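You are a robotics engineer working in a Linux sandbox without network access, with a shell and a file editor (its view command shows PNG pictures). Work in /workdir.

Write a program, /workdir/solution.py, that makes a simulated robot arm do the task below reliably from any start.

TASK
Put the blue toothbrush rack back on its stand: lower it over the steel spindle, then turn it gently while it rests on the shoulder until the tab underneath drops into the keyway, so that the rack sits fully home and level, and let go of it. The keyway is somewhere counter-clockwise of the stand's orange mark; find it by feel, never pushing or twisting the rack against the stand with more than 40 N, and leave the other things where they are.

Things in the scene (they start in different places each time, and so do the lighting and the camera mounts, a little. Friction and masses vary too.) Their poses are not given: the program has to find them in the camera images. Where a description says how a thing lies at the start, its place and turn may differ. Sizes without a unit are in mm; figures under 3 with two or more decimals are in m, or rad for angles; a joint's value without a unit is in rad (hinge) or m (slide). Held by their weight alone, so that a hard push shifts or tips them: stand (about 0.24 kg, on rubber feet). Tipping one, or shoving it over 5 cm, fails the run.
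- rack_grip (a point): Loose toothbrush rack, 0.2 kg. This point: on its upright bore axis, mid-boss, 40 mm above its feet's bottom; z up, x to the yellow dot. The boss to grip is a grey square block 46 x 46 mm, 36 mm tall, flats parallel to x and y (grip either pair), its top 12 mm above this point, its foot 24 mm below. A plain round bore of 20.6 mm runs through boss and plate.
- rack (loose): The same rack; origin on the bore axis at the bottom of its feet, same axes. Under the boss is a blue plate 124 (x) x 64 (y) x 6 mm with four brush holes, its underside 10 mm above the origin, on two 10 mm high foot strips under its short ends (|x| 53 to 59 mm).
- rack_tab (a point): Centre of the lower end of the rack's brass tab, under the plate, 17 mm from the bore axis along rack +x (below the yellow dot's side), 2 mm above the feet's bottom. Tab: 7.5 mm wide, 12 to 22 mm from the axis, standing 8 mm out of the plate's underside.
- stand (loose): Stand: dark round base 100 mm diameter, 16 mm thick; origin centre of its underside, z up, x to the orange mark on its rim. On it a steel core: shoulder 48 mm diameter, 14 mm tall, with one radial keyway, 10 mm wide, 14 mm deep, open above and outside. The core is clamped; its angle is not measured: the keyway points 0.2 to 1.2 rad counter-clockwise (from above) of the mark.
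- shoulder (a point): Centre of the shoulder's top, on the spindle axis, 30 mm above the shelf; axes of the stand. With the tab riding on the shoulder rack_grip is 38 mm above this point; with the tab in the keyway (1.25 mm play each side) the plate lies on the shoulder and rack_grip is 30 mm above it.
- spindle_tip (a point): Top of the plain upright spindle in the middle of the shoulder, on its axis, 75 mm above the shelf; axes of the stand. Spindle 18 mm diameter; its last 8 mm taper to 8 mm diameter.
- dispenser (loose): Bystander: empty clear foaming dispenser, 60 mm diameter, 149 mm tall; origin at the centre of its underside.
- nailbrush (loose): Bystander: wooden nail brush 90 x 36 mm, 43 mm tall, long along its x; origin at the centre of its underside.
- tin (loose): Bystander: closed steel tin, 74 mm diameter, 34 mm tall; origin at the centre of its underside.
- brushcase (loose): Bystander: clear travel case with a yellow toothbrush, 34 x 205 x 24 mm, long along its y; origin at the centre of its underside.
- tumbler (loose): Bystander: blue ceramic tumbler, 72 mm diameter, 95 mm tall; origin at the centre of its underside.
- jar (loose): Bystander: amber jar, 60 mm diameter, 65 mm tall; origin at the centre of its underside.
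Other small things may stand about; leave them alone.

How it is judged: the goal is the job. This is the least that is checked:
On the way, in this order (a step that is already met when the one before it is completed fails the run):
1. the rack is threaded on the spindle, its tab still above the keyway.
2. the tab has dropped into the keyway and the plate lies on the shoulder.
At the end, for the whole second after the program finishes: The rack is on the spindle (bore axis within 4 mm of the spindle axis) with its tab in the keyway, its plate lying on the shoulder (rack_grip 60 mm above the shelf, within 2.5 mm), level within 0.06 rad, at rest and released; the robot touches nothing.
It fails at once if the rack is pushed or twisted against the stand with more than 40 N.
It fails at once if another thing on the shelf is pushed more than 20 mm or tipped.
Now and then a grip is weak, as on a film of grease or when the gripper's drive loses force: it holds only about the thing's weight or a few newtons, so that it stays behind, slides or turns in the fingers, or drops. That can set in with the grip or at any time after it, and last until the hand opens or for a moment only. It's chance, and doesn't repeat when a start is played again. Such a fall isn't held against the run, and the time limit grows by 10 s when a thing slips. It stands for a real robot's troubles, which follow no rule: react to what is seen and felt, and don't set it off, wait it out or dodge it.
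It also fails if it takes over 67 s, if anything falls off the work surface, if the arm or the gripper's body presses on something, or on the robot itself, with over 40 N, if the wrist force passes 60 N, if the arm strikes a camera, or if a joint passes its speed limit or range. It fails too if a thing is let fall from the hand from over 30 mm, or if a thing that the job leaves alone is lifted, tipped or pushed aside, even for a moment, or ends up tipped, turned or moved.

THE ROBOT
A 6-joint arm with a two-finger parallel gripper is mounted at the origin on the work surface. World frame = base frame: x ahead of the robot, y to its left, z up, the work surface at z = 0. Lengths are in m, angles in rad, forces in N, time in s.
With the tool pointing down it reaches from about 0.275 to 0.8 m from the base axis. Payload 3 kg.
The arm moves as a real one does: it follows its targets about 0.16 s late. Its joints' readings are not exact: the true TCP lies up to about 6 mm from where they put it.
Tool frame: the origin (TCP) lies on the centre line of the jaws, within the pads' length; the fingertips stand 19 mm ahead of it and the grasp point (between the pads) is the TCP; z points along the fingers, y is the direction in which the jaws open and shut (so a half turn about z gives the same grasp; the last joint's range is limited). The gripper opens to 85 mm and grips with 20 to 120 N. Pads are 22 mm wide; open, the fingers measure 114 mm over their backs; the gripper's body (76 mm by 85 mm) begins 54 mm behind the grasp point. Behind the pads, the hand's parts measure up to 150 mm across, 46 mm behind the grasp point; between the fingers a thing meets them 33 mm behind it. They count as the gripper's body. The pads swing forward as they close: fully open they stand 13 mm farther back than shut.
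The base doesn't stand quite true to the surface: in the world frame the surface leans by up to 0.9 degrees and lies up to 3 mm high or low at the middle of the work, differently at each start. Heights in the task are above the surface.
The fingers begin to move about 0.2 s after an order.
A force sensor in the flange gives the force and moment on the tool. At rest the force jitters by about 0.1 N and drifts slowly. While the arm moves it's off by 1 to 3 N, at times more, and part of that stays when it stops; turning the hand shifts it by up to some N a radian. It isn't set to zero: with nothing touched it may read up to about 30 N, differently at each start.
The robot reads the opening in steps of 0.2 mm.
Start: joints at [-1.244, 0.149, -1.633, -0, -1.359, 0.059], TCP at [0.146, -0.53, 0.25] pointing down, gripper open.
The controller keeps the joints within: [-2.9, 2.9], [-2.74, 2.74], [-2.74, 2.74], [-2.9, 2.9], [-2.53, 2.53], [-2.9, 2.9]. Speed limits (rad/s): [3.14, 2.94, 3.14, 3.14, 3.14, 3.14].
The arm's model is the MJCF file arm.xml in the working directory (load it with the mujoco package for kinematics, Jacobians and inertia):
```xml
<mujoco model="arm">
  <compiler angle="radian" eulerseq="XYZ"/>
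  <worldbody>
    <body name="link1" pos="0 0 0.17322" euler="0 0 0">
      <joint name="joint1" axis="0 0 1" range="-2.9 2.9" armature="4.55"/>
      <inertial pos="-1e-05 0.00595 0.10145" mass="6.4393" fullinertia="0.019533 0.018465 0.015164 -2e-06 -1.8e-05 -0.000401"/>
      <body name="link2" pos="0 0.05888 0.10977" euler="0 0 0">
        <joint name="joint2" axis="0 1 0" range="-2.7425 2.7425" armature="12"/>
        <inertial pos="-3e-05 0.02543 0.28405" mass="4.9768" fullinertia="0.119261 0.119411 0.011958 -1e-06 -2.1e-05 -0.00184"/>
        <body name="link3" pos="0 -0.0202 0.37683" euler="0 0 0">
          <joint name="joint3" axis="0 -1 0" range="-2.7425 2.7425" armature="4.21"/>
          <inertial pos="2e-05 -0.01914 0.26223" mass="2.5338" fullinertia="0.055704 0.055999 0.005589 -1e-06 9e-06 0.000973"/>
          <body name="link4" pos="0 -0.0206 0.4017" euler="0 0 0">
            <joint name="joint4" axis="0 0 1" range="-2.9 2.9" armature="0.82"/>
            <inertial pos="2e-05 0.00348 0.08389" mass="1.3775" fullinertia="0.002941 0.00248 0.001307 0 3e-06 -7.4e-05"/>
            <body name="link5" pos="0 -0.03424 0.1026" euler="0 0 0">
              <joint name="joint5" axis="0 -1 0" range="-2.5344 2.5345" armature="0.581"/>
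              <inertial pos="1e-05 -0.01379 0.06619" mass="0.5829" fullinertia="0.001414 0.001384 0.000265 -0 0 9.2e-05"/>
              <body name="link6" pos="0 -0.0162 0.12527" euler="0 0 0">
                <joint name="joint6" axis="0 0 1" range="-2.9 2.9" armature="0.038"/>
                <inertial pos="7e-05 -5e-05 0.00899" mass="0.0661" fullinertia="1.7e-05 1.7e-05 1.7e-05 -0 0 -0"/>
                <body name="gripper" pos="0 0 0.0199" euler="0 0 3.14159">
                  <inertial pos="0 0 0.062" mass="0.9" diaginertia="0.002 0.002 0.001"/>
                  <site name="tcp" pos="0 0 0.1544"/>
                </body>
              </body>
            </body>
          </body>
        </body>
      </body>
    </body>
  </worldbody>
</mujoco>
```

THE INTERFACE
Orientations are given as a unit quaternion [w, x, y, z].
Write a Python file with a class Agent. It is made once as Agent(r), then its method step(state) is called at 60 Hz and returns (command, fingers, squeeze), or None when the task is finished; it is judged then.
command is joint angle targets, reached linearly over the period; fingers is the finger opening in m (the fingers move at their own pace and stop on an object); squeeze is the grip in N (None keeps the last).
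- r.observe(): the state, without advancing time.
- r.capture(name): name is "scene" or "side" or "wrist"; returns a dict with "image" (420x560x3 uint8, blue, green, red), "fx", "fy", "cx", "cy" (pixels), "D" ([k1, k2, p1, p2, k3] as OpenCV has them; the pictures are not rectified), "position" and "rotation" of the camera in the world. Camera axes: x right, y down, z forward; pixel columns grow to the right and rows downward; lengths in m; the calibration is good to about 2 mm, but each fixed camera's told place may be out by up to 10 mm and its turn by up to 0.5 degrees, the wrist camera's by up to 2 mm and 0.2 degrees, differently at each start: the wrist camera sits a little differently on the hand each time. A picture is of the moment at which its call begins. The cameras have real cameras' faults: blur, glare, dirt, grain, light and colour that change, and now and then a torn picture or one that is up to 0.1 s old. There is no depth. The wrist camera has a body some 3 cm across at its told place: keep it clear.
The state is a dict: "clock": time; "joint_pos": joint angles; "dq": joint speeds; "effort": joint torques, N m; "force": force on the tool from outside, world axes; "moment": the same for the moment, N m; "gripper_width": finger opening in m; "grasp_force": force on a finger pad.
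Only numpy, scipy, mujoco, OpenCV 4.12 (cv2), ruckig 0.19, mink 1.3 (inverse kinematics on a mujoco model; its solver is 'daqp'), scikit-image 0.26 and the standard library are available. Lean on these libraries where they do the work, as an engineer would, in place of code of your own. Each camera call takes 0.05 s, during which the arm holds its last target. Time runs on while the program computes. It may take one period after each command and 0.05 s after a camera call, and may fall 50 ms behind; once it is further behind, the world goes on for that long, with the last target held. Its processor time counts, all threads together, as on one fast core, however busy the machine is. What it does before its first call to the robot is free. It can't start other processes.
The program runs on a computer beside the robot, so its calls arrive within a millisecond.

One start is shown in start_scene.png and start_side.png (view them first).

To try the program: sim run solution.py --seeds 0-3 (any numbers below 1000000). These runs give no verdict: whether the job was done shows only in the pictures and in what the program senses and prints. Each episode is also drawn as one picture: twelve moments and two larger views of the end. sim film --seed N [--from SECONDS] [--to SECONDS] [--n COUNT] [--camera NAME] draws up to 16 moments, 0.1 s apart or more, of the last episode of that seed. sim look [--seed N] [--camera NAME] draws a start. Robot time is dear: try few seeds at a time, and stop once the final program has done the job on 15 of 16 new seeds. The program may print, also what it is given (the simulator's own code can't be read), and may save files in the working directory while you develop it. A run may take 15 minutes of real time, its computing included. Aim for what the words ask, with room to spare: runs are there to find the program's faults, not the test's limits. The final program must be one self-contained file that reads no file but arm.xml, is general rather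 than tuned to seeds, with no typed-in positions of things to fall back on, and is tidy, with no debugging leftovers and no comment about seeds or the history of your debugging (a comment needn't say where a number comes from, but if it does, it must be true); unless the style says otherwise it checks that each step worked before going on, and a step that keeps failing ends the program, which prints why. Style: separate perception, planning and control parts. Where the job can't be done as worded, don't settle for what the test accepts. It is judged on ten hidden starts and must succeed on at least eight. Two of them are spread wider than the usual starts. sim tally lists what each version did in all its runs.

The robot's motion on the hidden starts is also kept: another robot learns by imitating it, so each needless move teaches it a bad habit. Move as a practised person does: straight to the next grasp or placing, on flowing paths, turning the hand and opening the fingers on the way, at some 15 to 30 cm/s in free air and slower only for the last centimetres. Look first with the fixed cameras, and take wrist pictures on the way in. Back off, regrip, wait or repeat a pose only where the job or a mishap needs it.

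View /workdir/start_scene.png

View /workdir/start_side.png

```bash
cd /workdir; ls -la; sim --help; cat arm.xml | head -5; nproc; python -V
```

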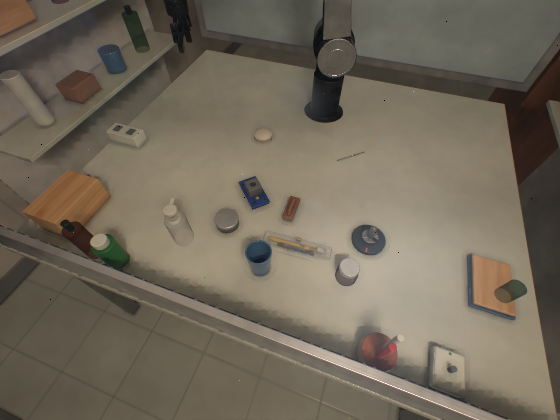

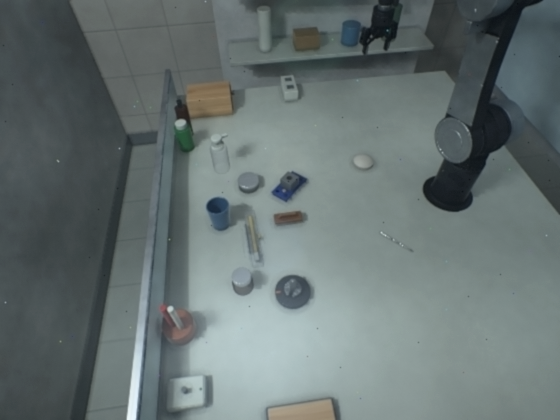

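```text
total 464
drwxr-xr-x  3 agent agent   4096 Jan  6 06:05 .
drwxr-xr-x 23 root  root    4096 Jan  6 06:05 ..
-rw-r--r--  1 agent agent   2088 Jan  1  1970 arm.xml
drwxr-xr-x  2 agent agent   4096 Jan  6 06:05 pics
-rw-r--r--  1 agent agent 227518 Jan  1  1970 start_scene.png
-rw-r--r--  1 agent agent 227703 Jan  1  1970 start_side.png
usage: sim [-h] {run,look,film,tally} ...

positional arguments:
  {run,look,film,tally}

options:
  -h, --help            show this help message and exit
<mujoco model="arm">
  <compiler angle="radian" eulerseq="XYZ"/>
  <worldbody>
    <body name="link1" pos="0 0 0.17322" euler="0 0 0">
      <joint name="joint1" axis="0 0 1" range="-2.9 2.9" armature="4.55"/>
4
Python 3.13.15
```

```bash
cd /workdir; ls pics; for c in run look film tally; do sim $c --help; done; sim tally
```

```text
usage: sim run [-h] [--seeds SEEDS] [--film] program

positional arguments:
  program

options:
  -h, --help     show this help message and exit
  --seeds SEEDS
  --film
usage: sim look [-h] [--seed SEED] [--camera CAMERA]

options:
  -h, --help       show this help message and exit
  --seed SEED
  --camera CAMERA
usage: sim film [-h] [--seed SEED] [--from START] [--to STOP] [--n N]
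                [--camera CAMERA]

options:
  -h, --help       show this help message and exit
  --seed SEED
  --from START
  --to STOP
  --n N
  --camera CAMERA
usage: sim tally [-h] [program]

positional arguments:
  program

options:
  -h, --help  show this help message and exit
no runs yet
```

```bash
cd /workdir; mkdir -p dev data; cat > dev/probe0.py <<'E'
import numpy as np, pickle, time, os
class Agent:
    def __init__(s,r):
        s.r=r
    def step(s,st):
        d={n:[s.r.capture(n) for _ in range(2)] for n in ('scene','side','wrist')}
        d['st']=st
        k=len([f for f in os.listdir('/workdir/data') if f.startswith('p0_')])
        pickle.dump(d,open('/workdir/data/p0_%02d.pkl'%k,'wb'))
        np.set_printoptions(precision=4,suppress=True)
        if k<2:
          print(st)
          for n in ('scene','side','wrist'): print(n,{a:b for a,b in d[n][0].items() if a!='image'})
        return None
E
time sim run dev/probe0.py --seeds 0-7; ls data pics
```

```text
seed 0: ran (1.6 s)
  peaks (forces smoothed over 0.04 s; joint_speed as a share of its limit): {'wrist_N': 0.02, 'joint_speed': 0.0}
seed 1: ran (1.6 s)
  peaks (forces smoothed over 0.04 s; joint_speed as a share of its limit): {'wrist_N': 0.05, 'joint_speed': 0.0}
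seed 2: ran (1.6 s)
  peaks (forces smoothed over 0.04 s; joint_speed as a share of its limit): {'wrist_N': 0.02, 'joint_speed': 0.0}
  printed:
    {'clock': 0.0, 'joint_pos': array([-1.2441,  0.1496, -1.6335,  0.0001, -1.3595,  0.0589]), 'dq': array([-0.    , -0.0002,  0.0002,  0.0001,  0.0006, -0.0003]), 'effort': array([ -0.1774, -34.2058,  20.2537,  -0.7107,   0.0273,  -0.0045]), 'force': array([-0.2177, -1.8047, -7.5551]), 'moment': array([ 0.0333, -0.1146,  0.0278]), 'grasp_force': 0.0, 'gripper_width': 0.08536}
    scene {'fx': 287.7, 'fy': 287.7, 'cx': 279.5, 'cy': 209.5, 'D': array([-0.0076,  0.0103,  0.    ,  0.    ,  0.    ]), 'position': array([1.046 , 0.1789, 0.7881]), 'rotation': array([-0.1727,  0.5455,  0.788 , -0.2272])}
    side {'fx': 370.055, 'fy': 370.055, 'cx': 279.5, 'cy': 209.5, 'D': array([-0.05,  0.06,  0.  ,  0.  ,  0.  ]), 'position': array([0.6586, 0.7498, 0.9792]), 'rotation': array([-0.0129,  0.0272,  0.943 , -0.3315])}
    wrist {'fx': 338.93125000000003, 'fy': 338.4675, 'cx': 288.03125, 'cy': 212.69375, 'D': array([-0.0568,  0.0683, -0.0002,  0.0008, -0.0218]), 'position': array([ 0.159 , -0.605 ,  0.3728]), 'rotation': array([-0.0202, -0.1324,  0.9793,  0.1516])}
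seed 3: ran (1.6 s)
  peaks (forces smoothed over 0.04 s; joint_speed as a share of its limit): {'wrist_N': 0.02, 'joint_speed': 0.0}
  printed:
    {'clock': 0.0, 'joint_pos': array([-1.2441,  0.1496, -1.6335,  0.0001, -1.3595,  0.0589]), 'dq': array([-0.0003,  0.0003, -0.0001,  0.    , -0.0002, -0.0003]), 'effort': array([ -0.3892, -34.5751,  25.3967,  -0.7233,   0.0087,  -0.0009]), 'force': array([2.5326, 0.1363, 0.5226]), 'moment': array([-0.0102, -0.0313,  0.0269]), 'grasp_force': 0.0, 'gripper_width': 0.08536}
    scene {'fx': 287.7, 'fy': 287.7, 'cx': 279.5, 'cy': 209.5, 'D': array([-0.0076,  0.0103,  0.    ,  0.    ,  0.    ]), 'position': array([1.0546, 0.1844, 0.7919]), 'rotation': array([-0.1628,  0.5414,  0.7884, -0.2425])}
    side {'fx': 370.055, 'fy': 370.055, 'cx': 279.5, 'cy': 209.5, 'D': array([-0.05,  0.06,  0.  ,  0.  ,  0.  ]), 'position': array([0.6615, 0.7598, 0.9634]), 'rotation': array([-0.0124,  0.0486,  0.9425, -0.3304])}
    wrist {'fx': 338.93125000000003, 'fy': 338.4675, 'cx': 288.03125, 'cy': 212.69375, 'D': array([-0.0568,  0.0683, -0.0002,  0.0008, -0.0218]), 'position': array([ 0.159 , -0.605 ,  0.3728]), 'rotation': array([-0.0202, -0.1324,  0.9793,  0.1516])}
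seed 4: ran (1.6 s)
  peaks (forces smoothed over 0.04 s; joint_speed as a share of its limit): {'wrist_N': 0.02, 'joint_speed': 0.0}
seed 5: ran (1.6 s)
  peaks (forces smoothed over 0.04 s; joint_speed as a share of its limit): {'wrist_N': 0.02, 'joint_speed': 0.0}
seed 6: ran (1.6 s)
  peaks (forces smoothed over 0.04 s; joint_speed as a share of its limit): {'wrist_N': 0.02, 'joint_speed': 0.0}
seed 7: ran (1.6 s)
  peaks (forces smoothed over 0.04 s; joint_speed as a share of its limit): {'wrist_N': 0.02, 'joint_speed': 0.0}
8 run
data:
p0_00.pkl
p0_01.pkl
p0_02.pkl
p0_03.pkl
p0_04.pkl
p0_05.pkl
p0_06.pkl
p0_07.pkl

pics:

real	0m25.662s
user	0m0.044s
sys	0m0.016s
```

```bash
cd /workdir; cat > dev/v0.py <<'E'
import pickle,cv2,numpy as np
D=[pickle.load(open('data/p0_%02d.pkl'%k,'rb')) for k in range(8)]
for n in ('scene','side'):
    ims=[d[n][0]['image'] for d in D]
    cv2.imwrite('pics/m_%s.png'%n,np.vstack([np.hstack(ims[0:3]),np.hstack(ims[3:6]),np.hstack(ims[6:8]+[D[0 if n=='scene' else 1]['wrist'][0]['image']])]))
E
python dev/v0.py
```

View /workdir/pics/m_scene.png

View /workdir/pics/m_side.png

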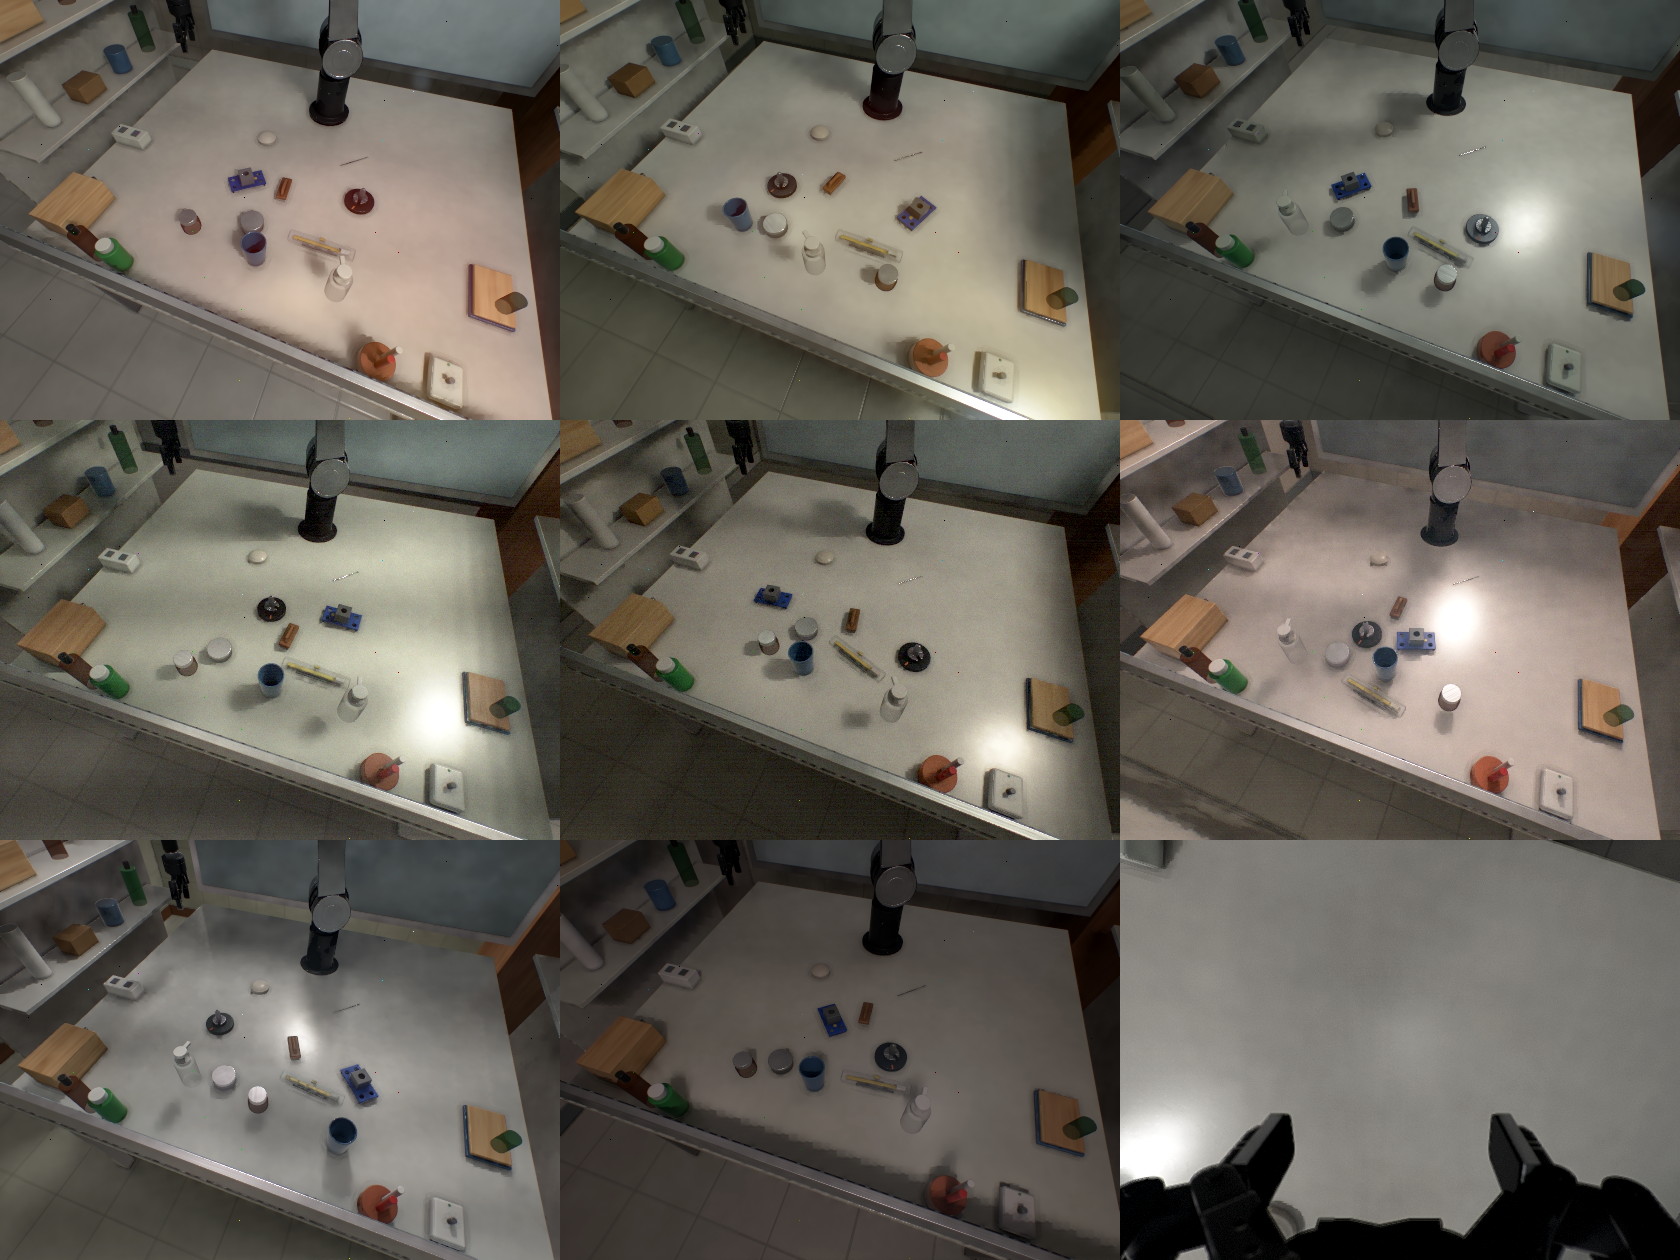

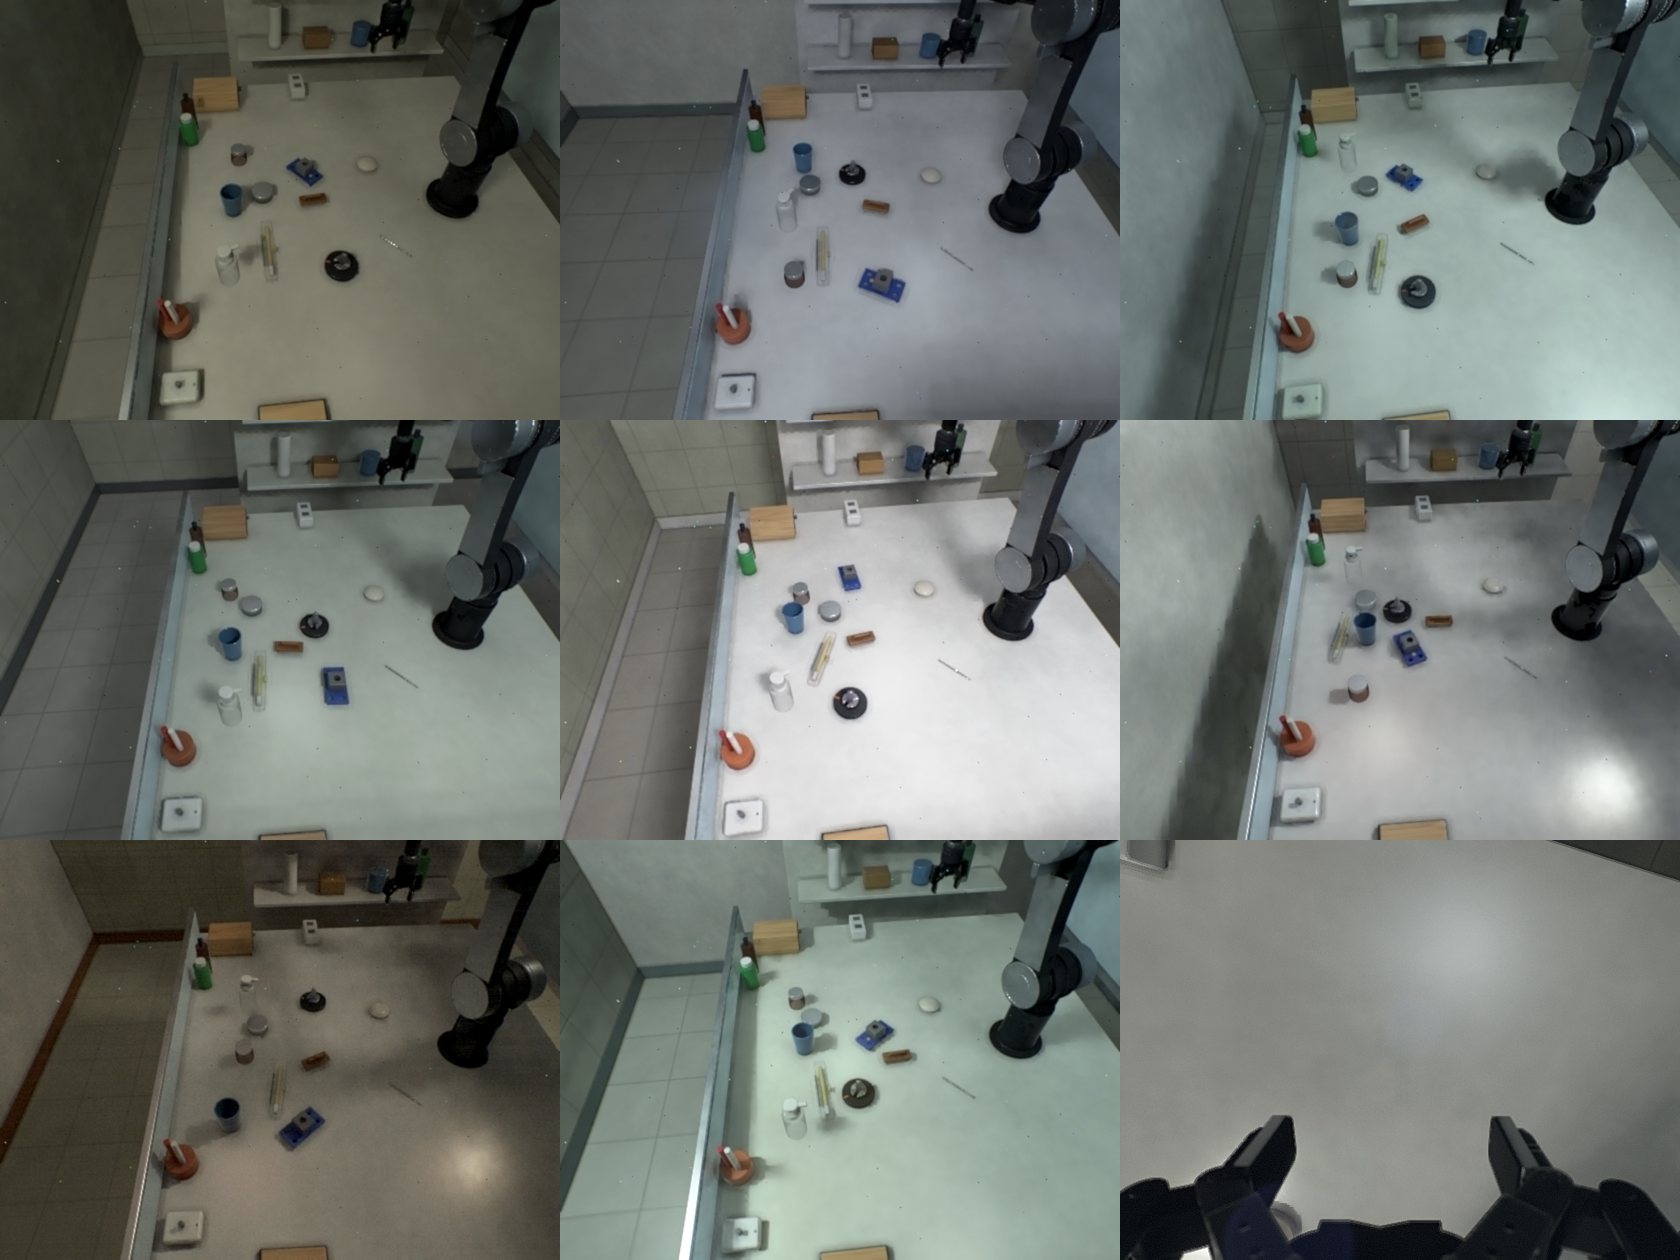

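```bash
cd /workdir; cat > dev/com.py <<'E'
import pickle,cv2,numpy as np,mujoco
from scipy.spatial.transform import Rotation as Rot
def RR(q): return Rot.from_quat(q,scalar_first=True).as_matrix()
def proj(c,P):
    R=RR(c['rotation']);p=(P-c['position'])@R
    x=p[...,0]/p[...,2];y=p[...,1]/p[...,2];k1,k2,p1,p2,k3=c['D'];r=x*x+y*y
    f=1+r*(k1+r*(k2+r*k3))
    return np.stack([c['fx']*(x*f+2*p1*x*y+p2*(r+2*x*x))+c['cx'],c['fy']*(y*f+p1*(r+2*y*y)+2*p2*x*y)+c['cy']],-1)
def top(c,x0,x1,y0,y1,z,res):
    X,Y=np.meshgrid(np.arange(x0,x1,res),np.arange(y1,y0,-res))
    uv=proj(c,np.stack([X,Y,X*0+z],-1)).astype(np.float32)
    return cv2.remap(c['image'],uv[...,0],uv[...,1],cv2.INTER_CUBIC)
E
cat > dev/v1.py <<'E'
from com import *
D=[pickle.load(open('data/p0_%02d.pkl'%k,'rb')) for k in range(8)]
rows=[]
for n in ('scene','side'):
    ims=[top(d[n][0],0.25,0.75,-0.35,0.35,0.016,0.00125)[:560,:400] for d in D]
    ims=[np.clip(i/np.median(i.reshape(-1,3),0)*170,0,255).astype(np.uint8) for i in ims]
    cv2.imwrite('pics/t_%s.png'%n,np.vstack([np.hstack(ims[:4]),np.hstack(ims[4:])]))
m=mujoco.MjModel.from_xml_path('arm.xml');d=mujoco.MjData(m)
np.set_printoptions(precision=4,suppress=True)
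for x in D[:4]:
    d.qpos[:]=x['st']['joint_pos'];mujoco.mj_kinematics(m,d)
    R=d.site_xmat[0].reshape(3,3);c=x['wrist'][0]
    print(d.site_xpos[0],R.T@(c['position']-d.site_xpos[0]));print(R.T@RR(c['rotation']))
print(R)
E
python dev/v1.py
```

View /workdir/pics/t_scene.png

View /workdir/pics/t_side.png

```text
[ 0.1455 -0.5302  0.2497] [ 0.0756  0.0068 -0.1232]
[[ 0.0009 -0.9536 -0.3012]
 [ 1.      0.001  -0.0002]
 [ 0.0005 -0.3012  0.9536]]
[ 0.1455 -0.5302  0.2498] [ 0.0756  0.0068 -0.1232]
[[ 0.0009 -0.9536 -0.3012]
 [ 1.      0.001  -0.0002]
 [ 0.0005 -0.3012  0.9536]]
[ 0.1455 -0.5302  0.2497] [ 0.0756  0.0068 -0.1232]
[[ 0.0009 -0.9536 -0.3012]
 [ 1.      0.001  -0.0002]
 [ 0.0005 -0.3012  0.9536]]
[ 0.1455 -0.5302  0.2498] [ 0.0756  0.0068 -0.1231]
[[ 0.0009 -0.9536 -0.3012]
 [ 1.      0.001  -0.0002]
 [ 0.0005 -0.3012  0.9536]]
[[ 0.2646 -0.9644 -0.0002]
 [-0.9644 -0.2646  0.001 ]
 [-0.001  -0.     -1.    ]]
```

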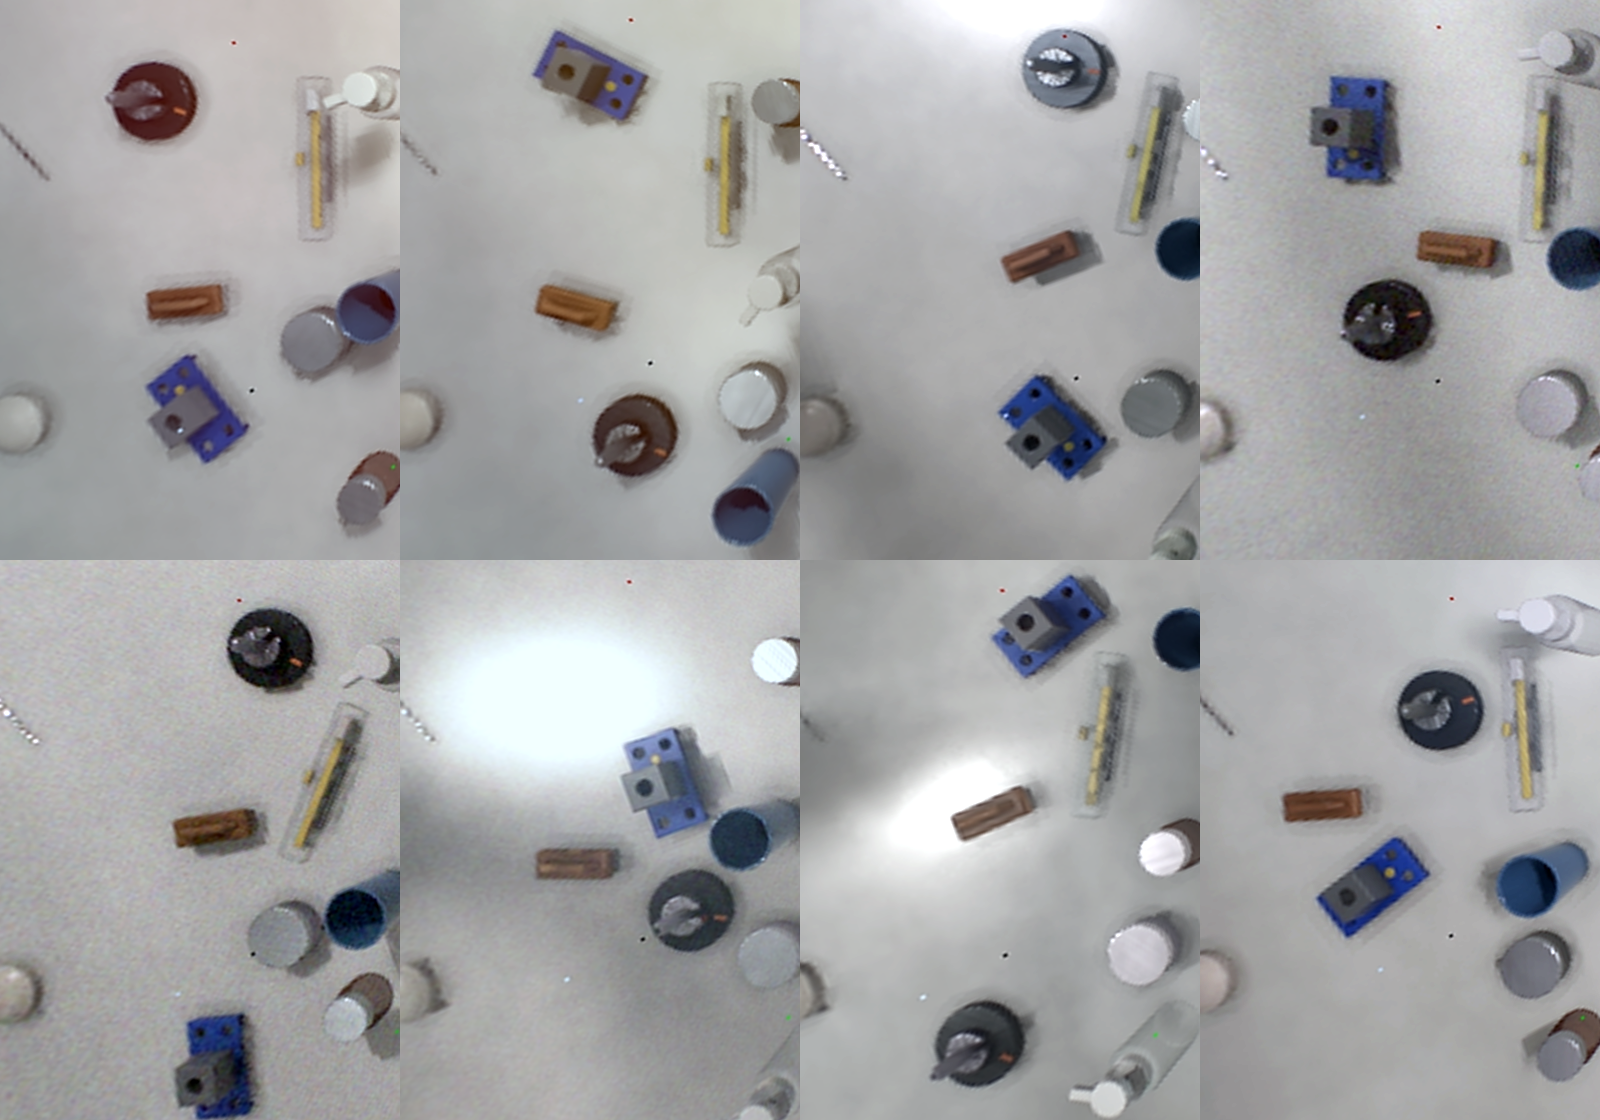

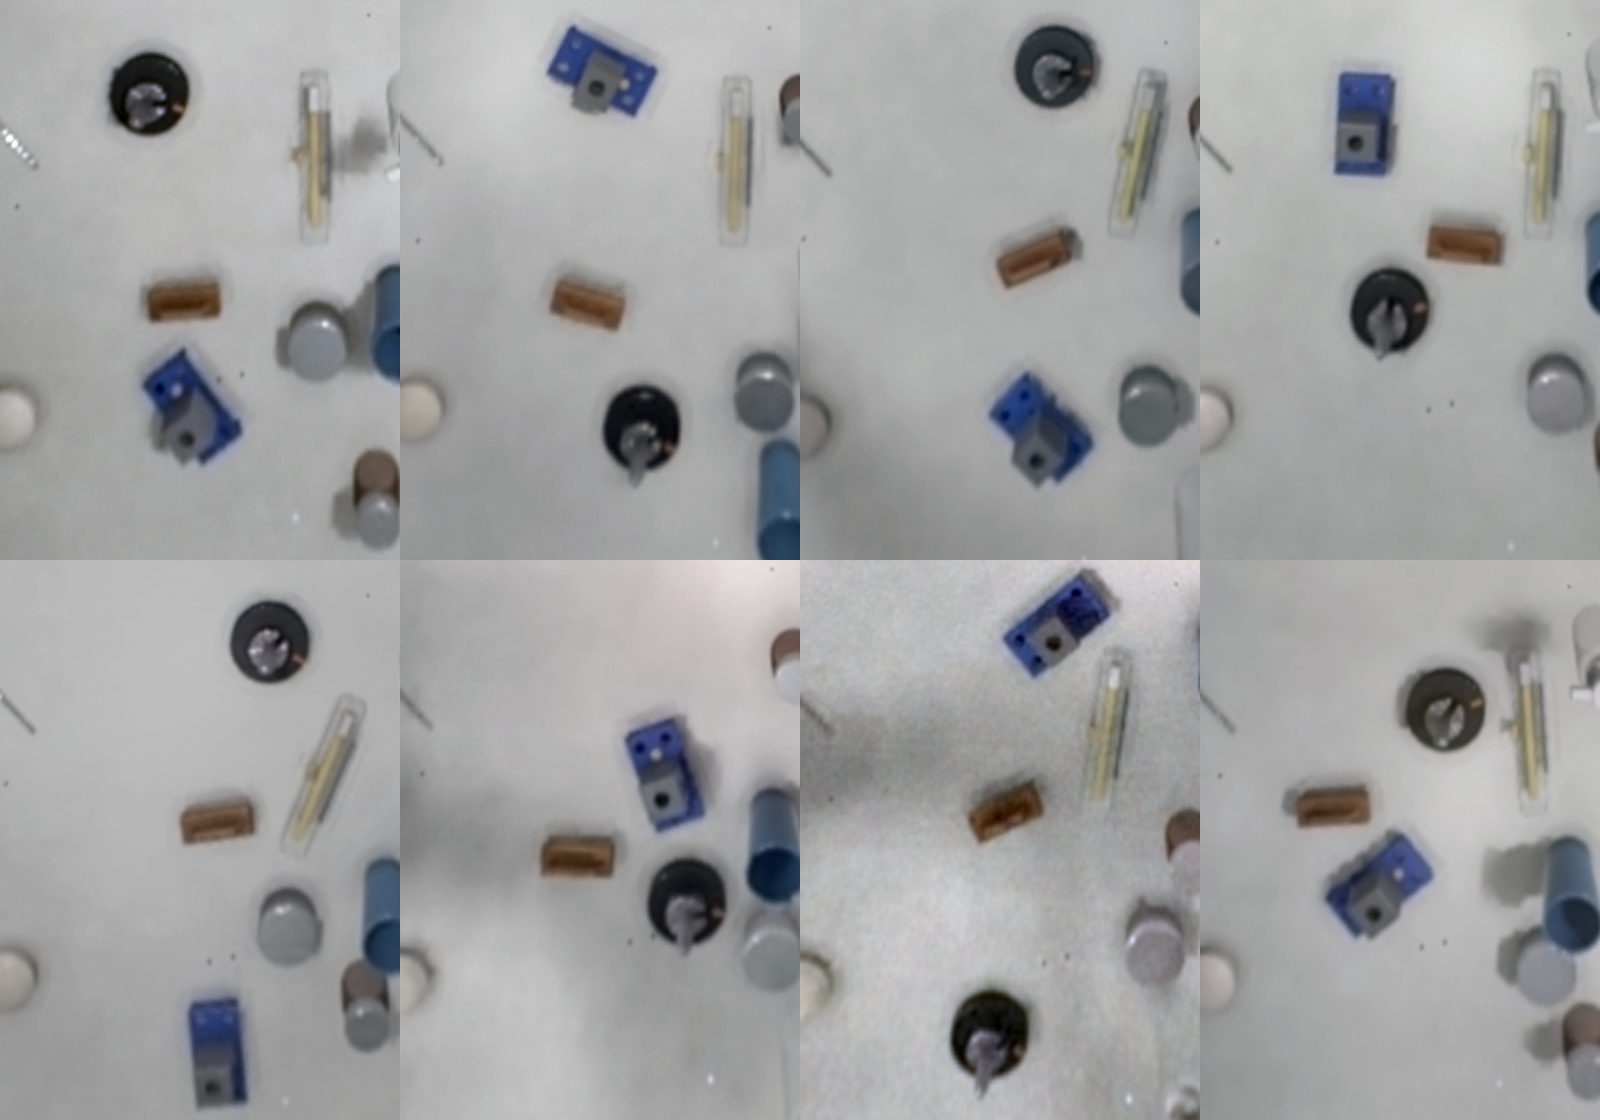

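```bash
cd /workdir; cat > dev/coarse.py <<'E'
import numpy as np, cv2
from scipy.spatial.transform import Rotation

def rot_z(a):
    c, s = np.cos(a), np.sin(a)
    return np.array([[c, -s, 0], [s, c, 0], [0, 0, 1.0]])

class View:
    def __init__(self, shot):
        self.image = shot["image"]
        self.position = np.array(shot["position"], float)
        self.rotation = Rotation.from_quat(shot["rotation"], scalar_first=True).as_matrix()
        self.focal = np.array([shot["fx"], shot["fy"]])
        self.centre = np.array([shot["cx"], shot["cy"]])
        self.distortion = np.array(shot["D"], float)
    def project(self, points):
        p = (points - self.position) @ self.rotation
        depth = np.maximum(p[..., 2], 1e-3)
        x, y = np.clip(p[..., 0] / depth, -1.3, 1.3), np.clip(p[..., 1] / depth, -1.1, 1.1)
        k1, k2, p1, p2, k3 = self.distortion
        r2 = x * x + y * y
        radial = 1 + r2 * (k1 + r2 * (k2 + r2 * k3))
        u = x * radial + 2 * p1 * x * y + p2 * (r2 + 2 * x * x)
        v = y * radial + p1 * (r2 + 2 * y * y) + 2 * p2 * x * y
        return np.stack([u, v], -1) * self.focal + self.centre
def sample(image, uv, border=cv2.BORDER_REPLICATE):
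    uv=uv.astype(np.float32)
    return cv2.remap(image, uv[...,0],uv[...,1], cv2.INTER_LINEAR, borderMode=border)
def balanced(image):
    small=cv2.resize(image,None,fx=.25,fy=.25,interpolation=cv2.INTER_AREA)
    bg=cv2.resize(cv2.medianBlur(small,17),image.shape[1::-1],interpolation=cv2.INTER_LINEAR)
    return (image.astype(np.float32)+3)/(bg.astype(np.float32)+3)
E
cat > dev/v2.py <<'E'
from coarse import *
import pickle,time
D=[pickle.load(open('data/p0_%02d.pkl'%k,'rb')) for k in range(8)]
C=.004
X,Y=np.meshgrid(np.arange(.2,.86,C),np.arange(-.56,.56,C),indexing='ij')
rows=[]
for d in D:
    t=time.process_time()
    V=[View(d[n][0]) for n in ('scene','side')]
    B=[balanced(v.image) for v in V]
    F=[]
    for b in B:
        g=cv2.GaussianBlur(cv2.medianBlur(b,3),(0,0),.7)
        e=cv2.morphologyEx(g,cv2.MORPH_GRADIENT,np.ones((3,3))).max(2)
        noise=np.median(e[120:330,150:420])
        m=((e>max(.07,2.6*noise))|(np.abs(g-1).max(2)>.35)).astype(np.uint8)
        m=cv2.morphologyEx(m,cv2.MORPH_CLOSE,cv2.getStructuringElement(cv2.MORPH_ELLIPSE,(9,9)))
        m=cv2.morphologyEx(m,cv2.MORPH_OPEN,np.ones((5,5)))
        F.append(m)
    H=np.zeros(X.shape)
    for z in (.02,.04,.06,.08,.1,.12,.14):
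        P=np.stack([X,Y,X*0+z],-1)
        o=sample(F[0],V[0].project(P))&sample(F[1],V[1].project(P))
        H[o>0]=z
    print(time.process_time()-t)
    P=np.stack([X,Y,X*0+.016],-1)
    tt=[np.clip(sample(b,v.project(P))*170,0,255).astype(np.uint8) for b,v in zip(B,V)]
    mm=[cv2.cvtColor(sample(b,v.project(P))*255,cv2.COLOR_GRAY2BGR) for b,v in zip(F,V)]
    rows.append(np.hstack(tt+mm+[cv2.applyColorMap((H/.14*255).astype(np.uint8),cv2.COLORMAP_JET)]))
cv2.imwrite('pics/a.png',np.vstack(rows))
E
python dev/v2.py
```

View /workdir/pics/a.png

```text
0.2409778079999998
0.21923219900000035
0.18631496199999997
0.1951176590000001
0.20990390900000033
0.22012622000000004
0.19730548500000022
0.18376738199999965
```

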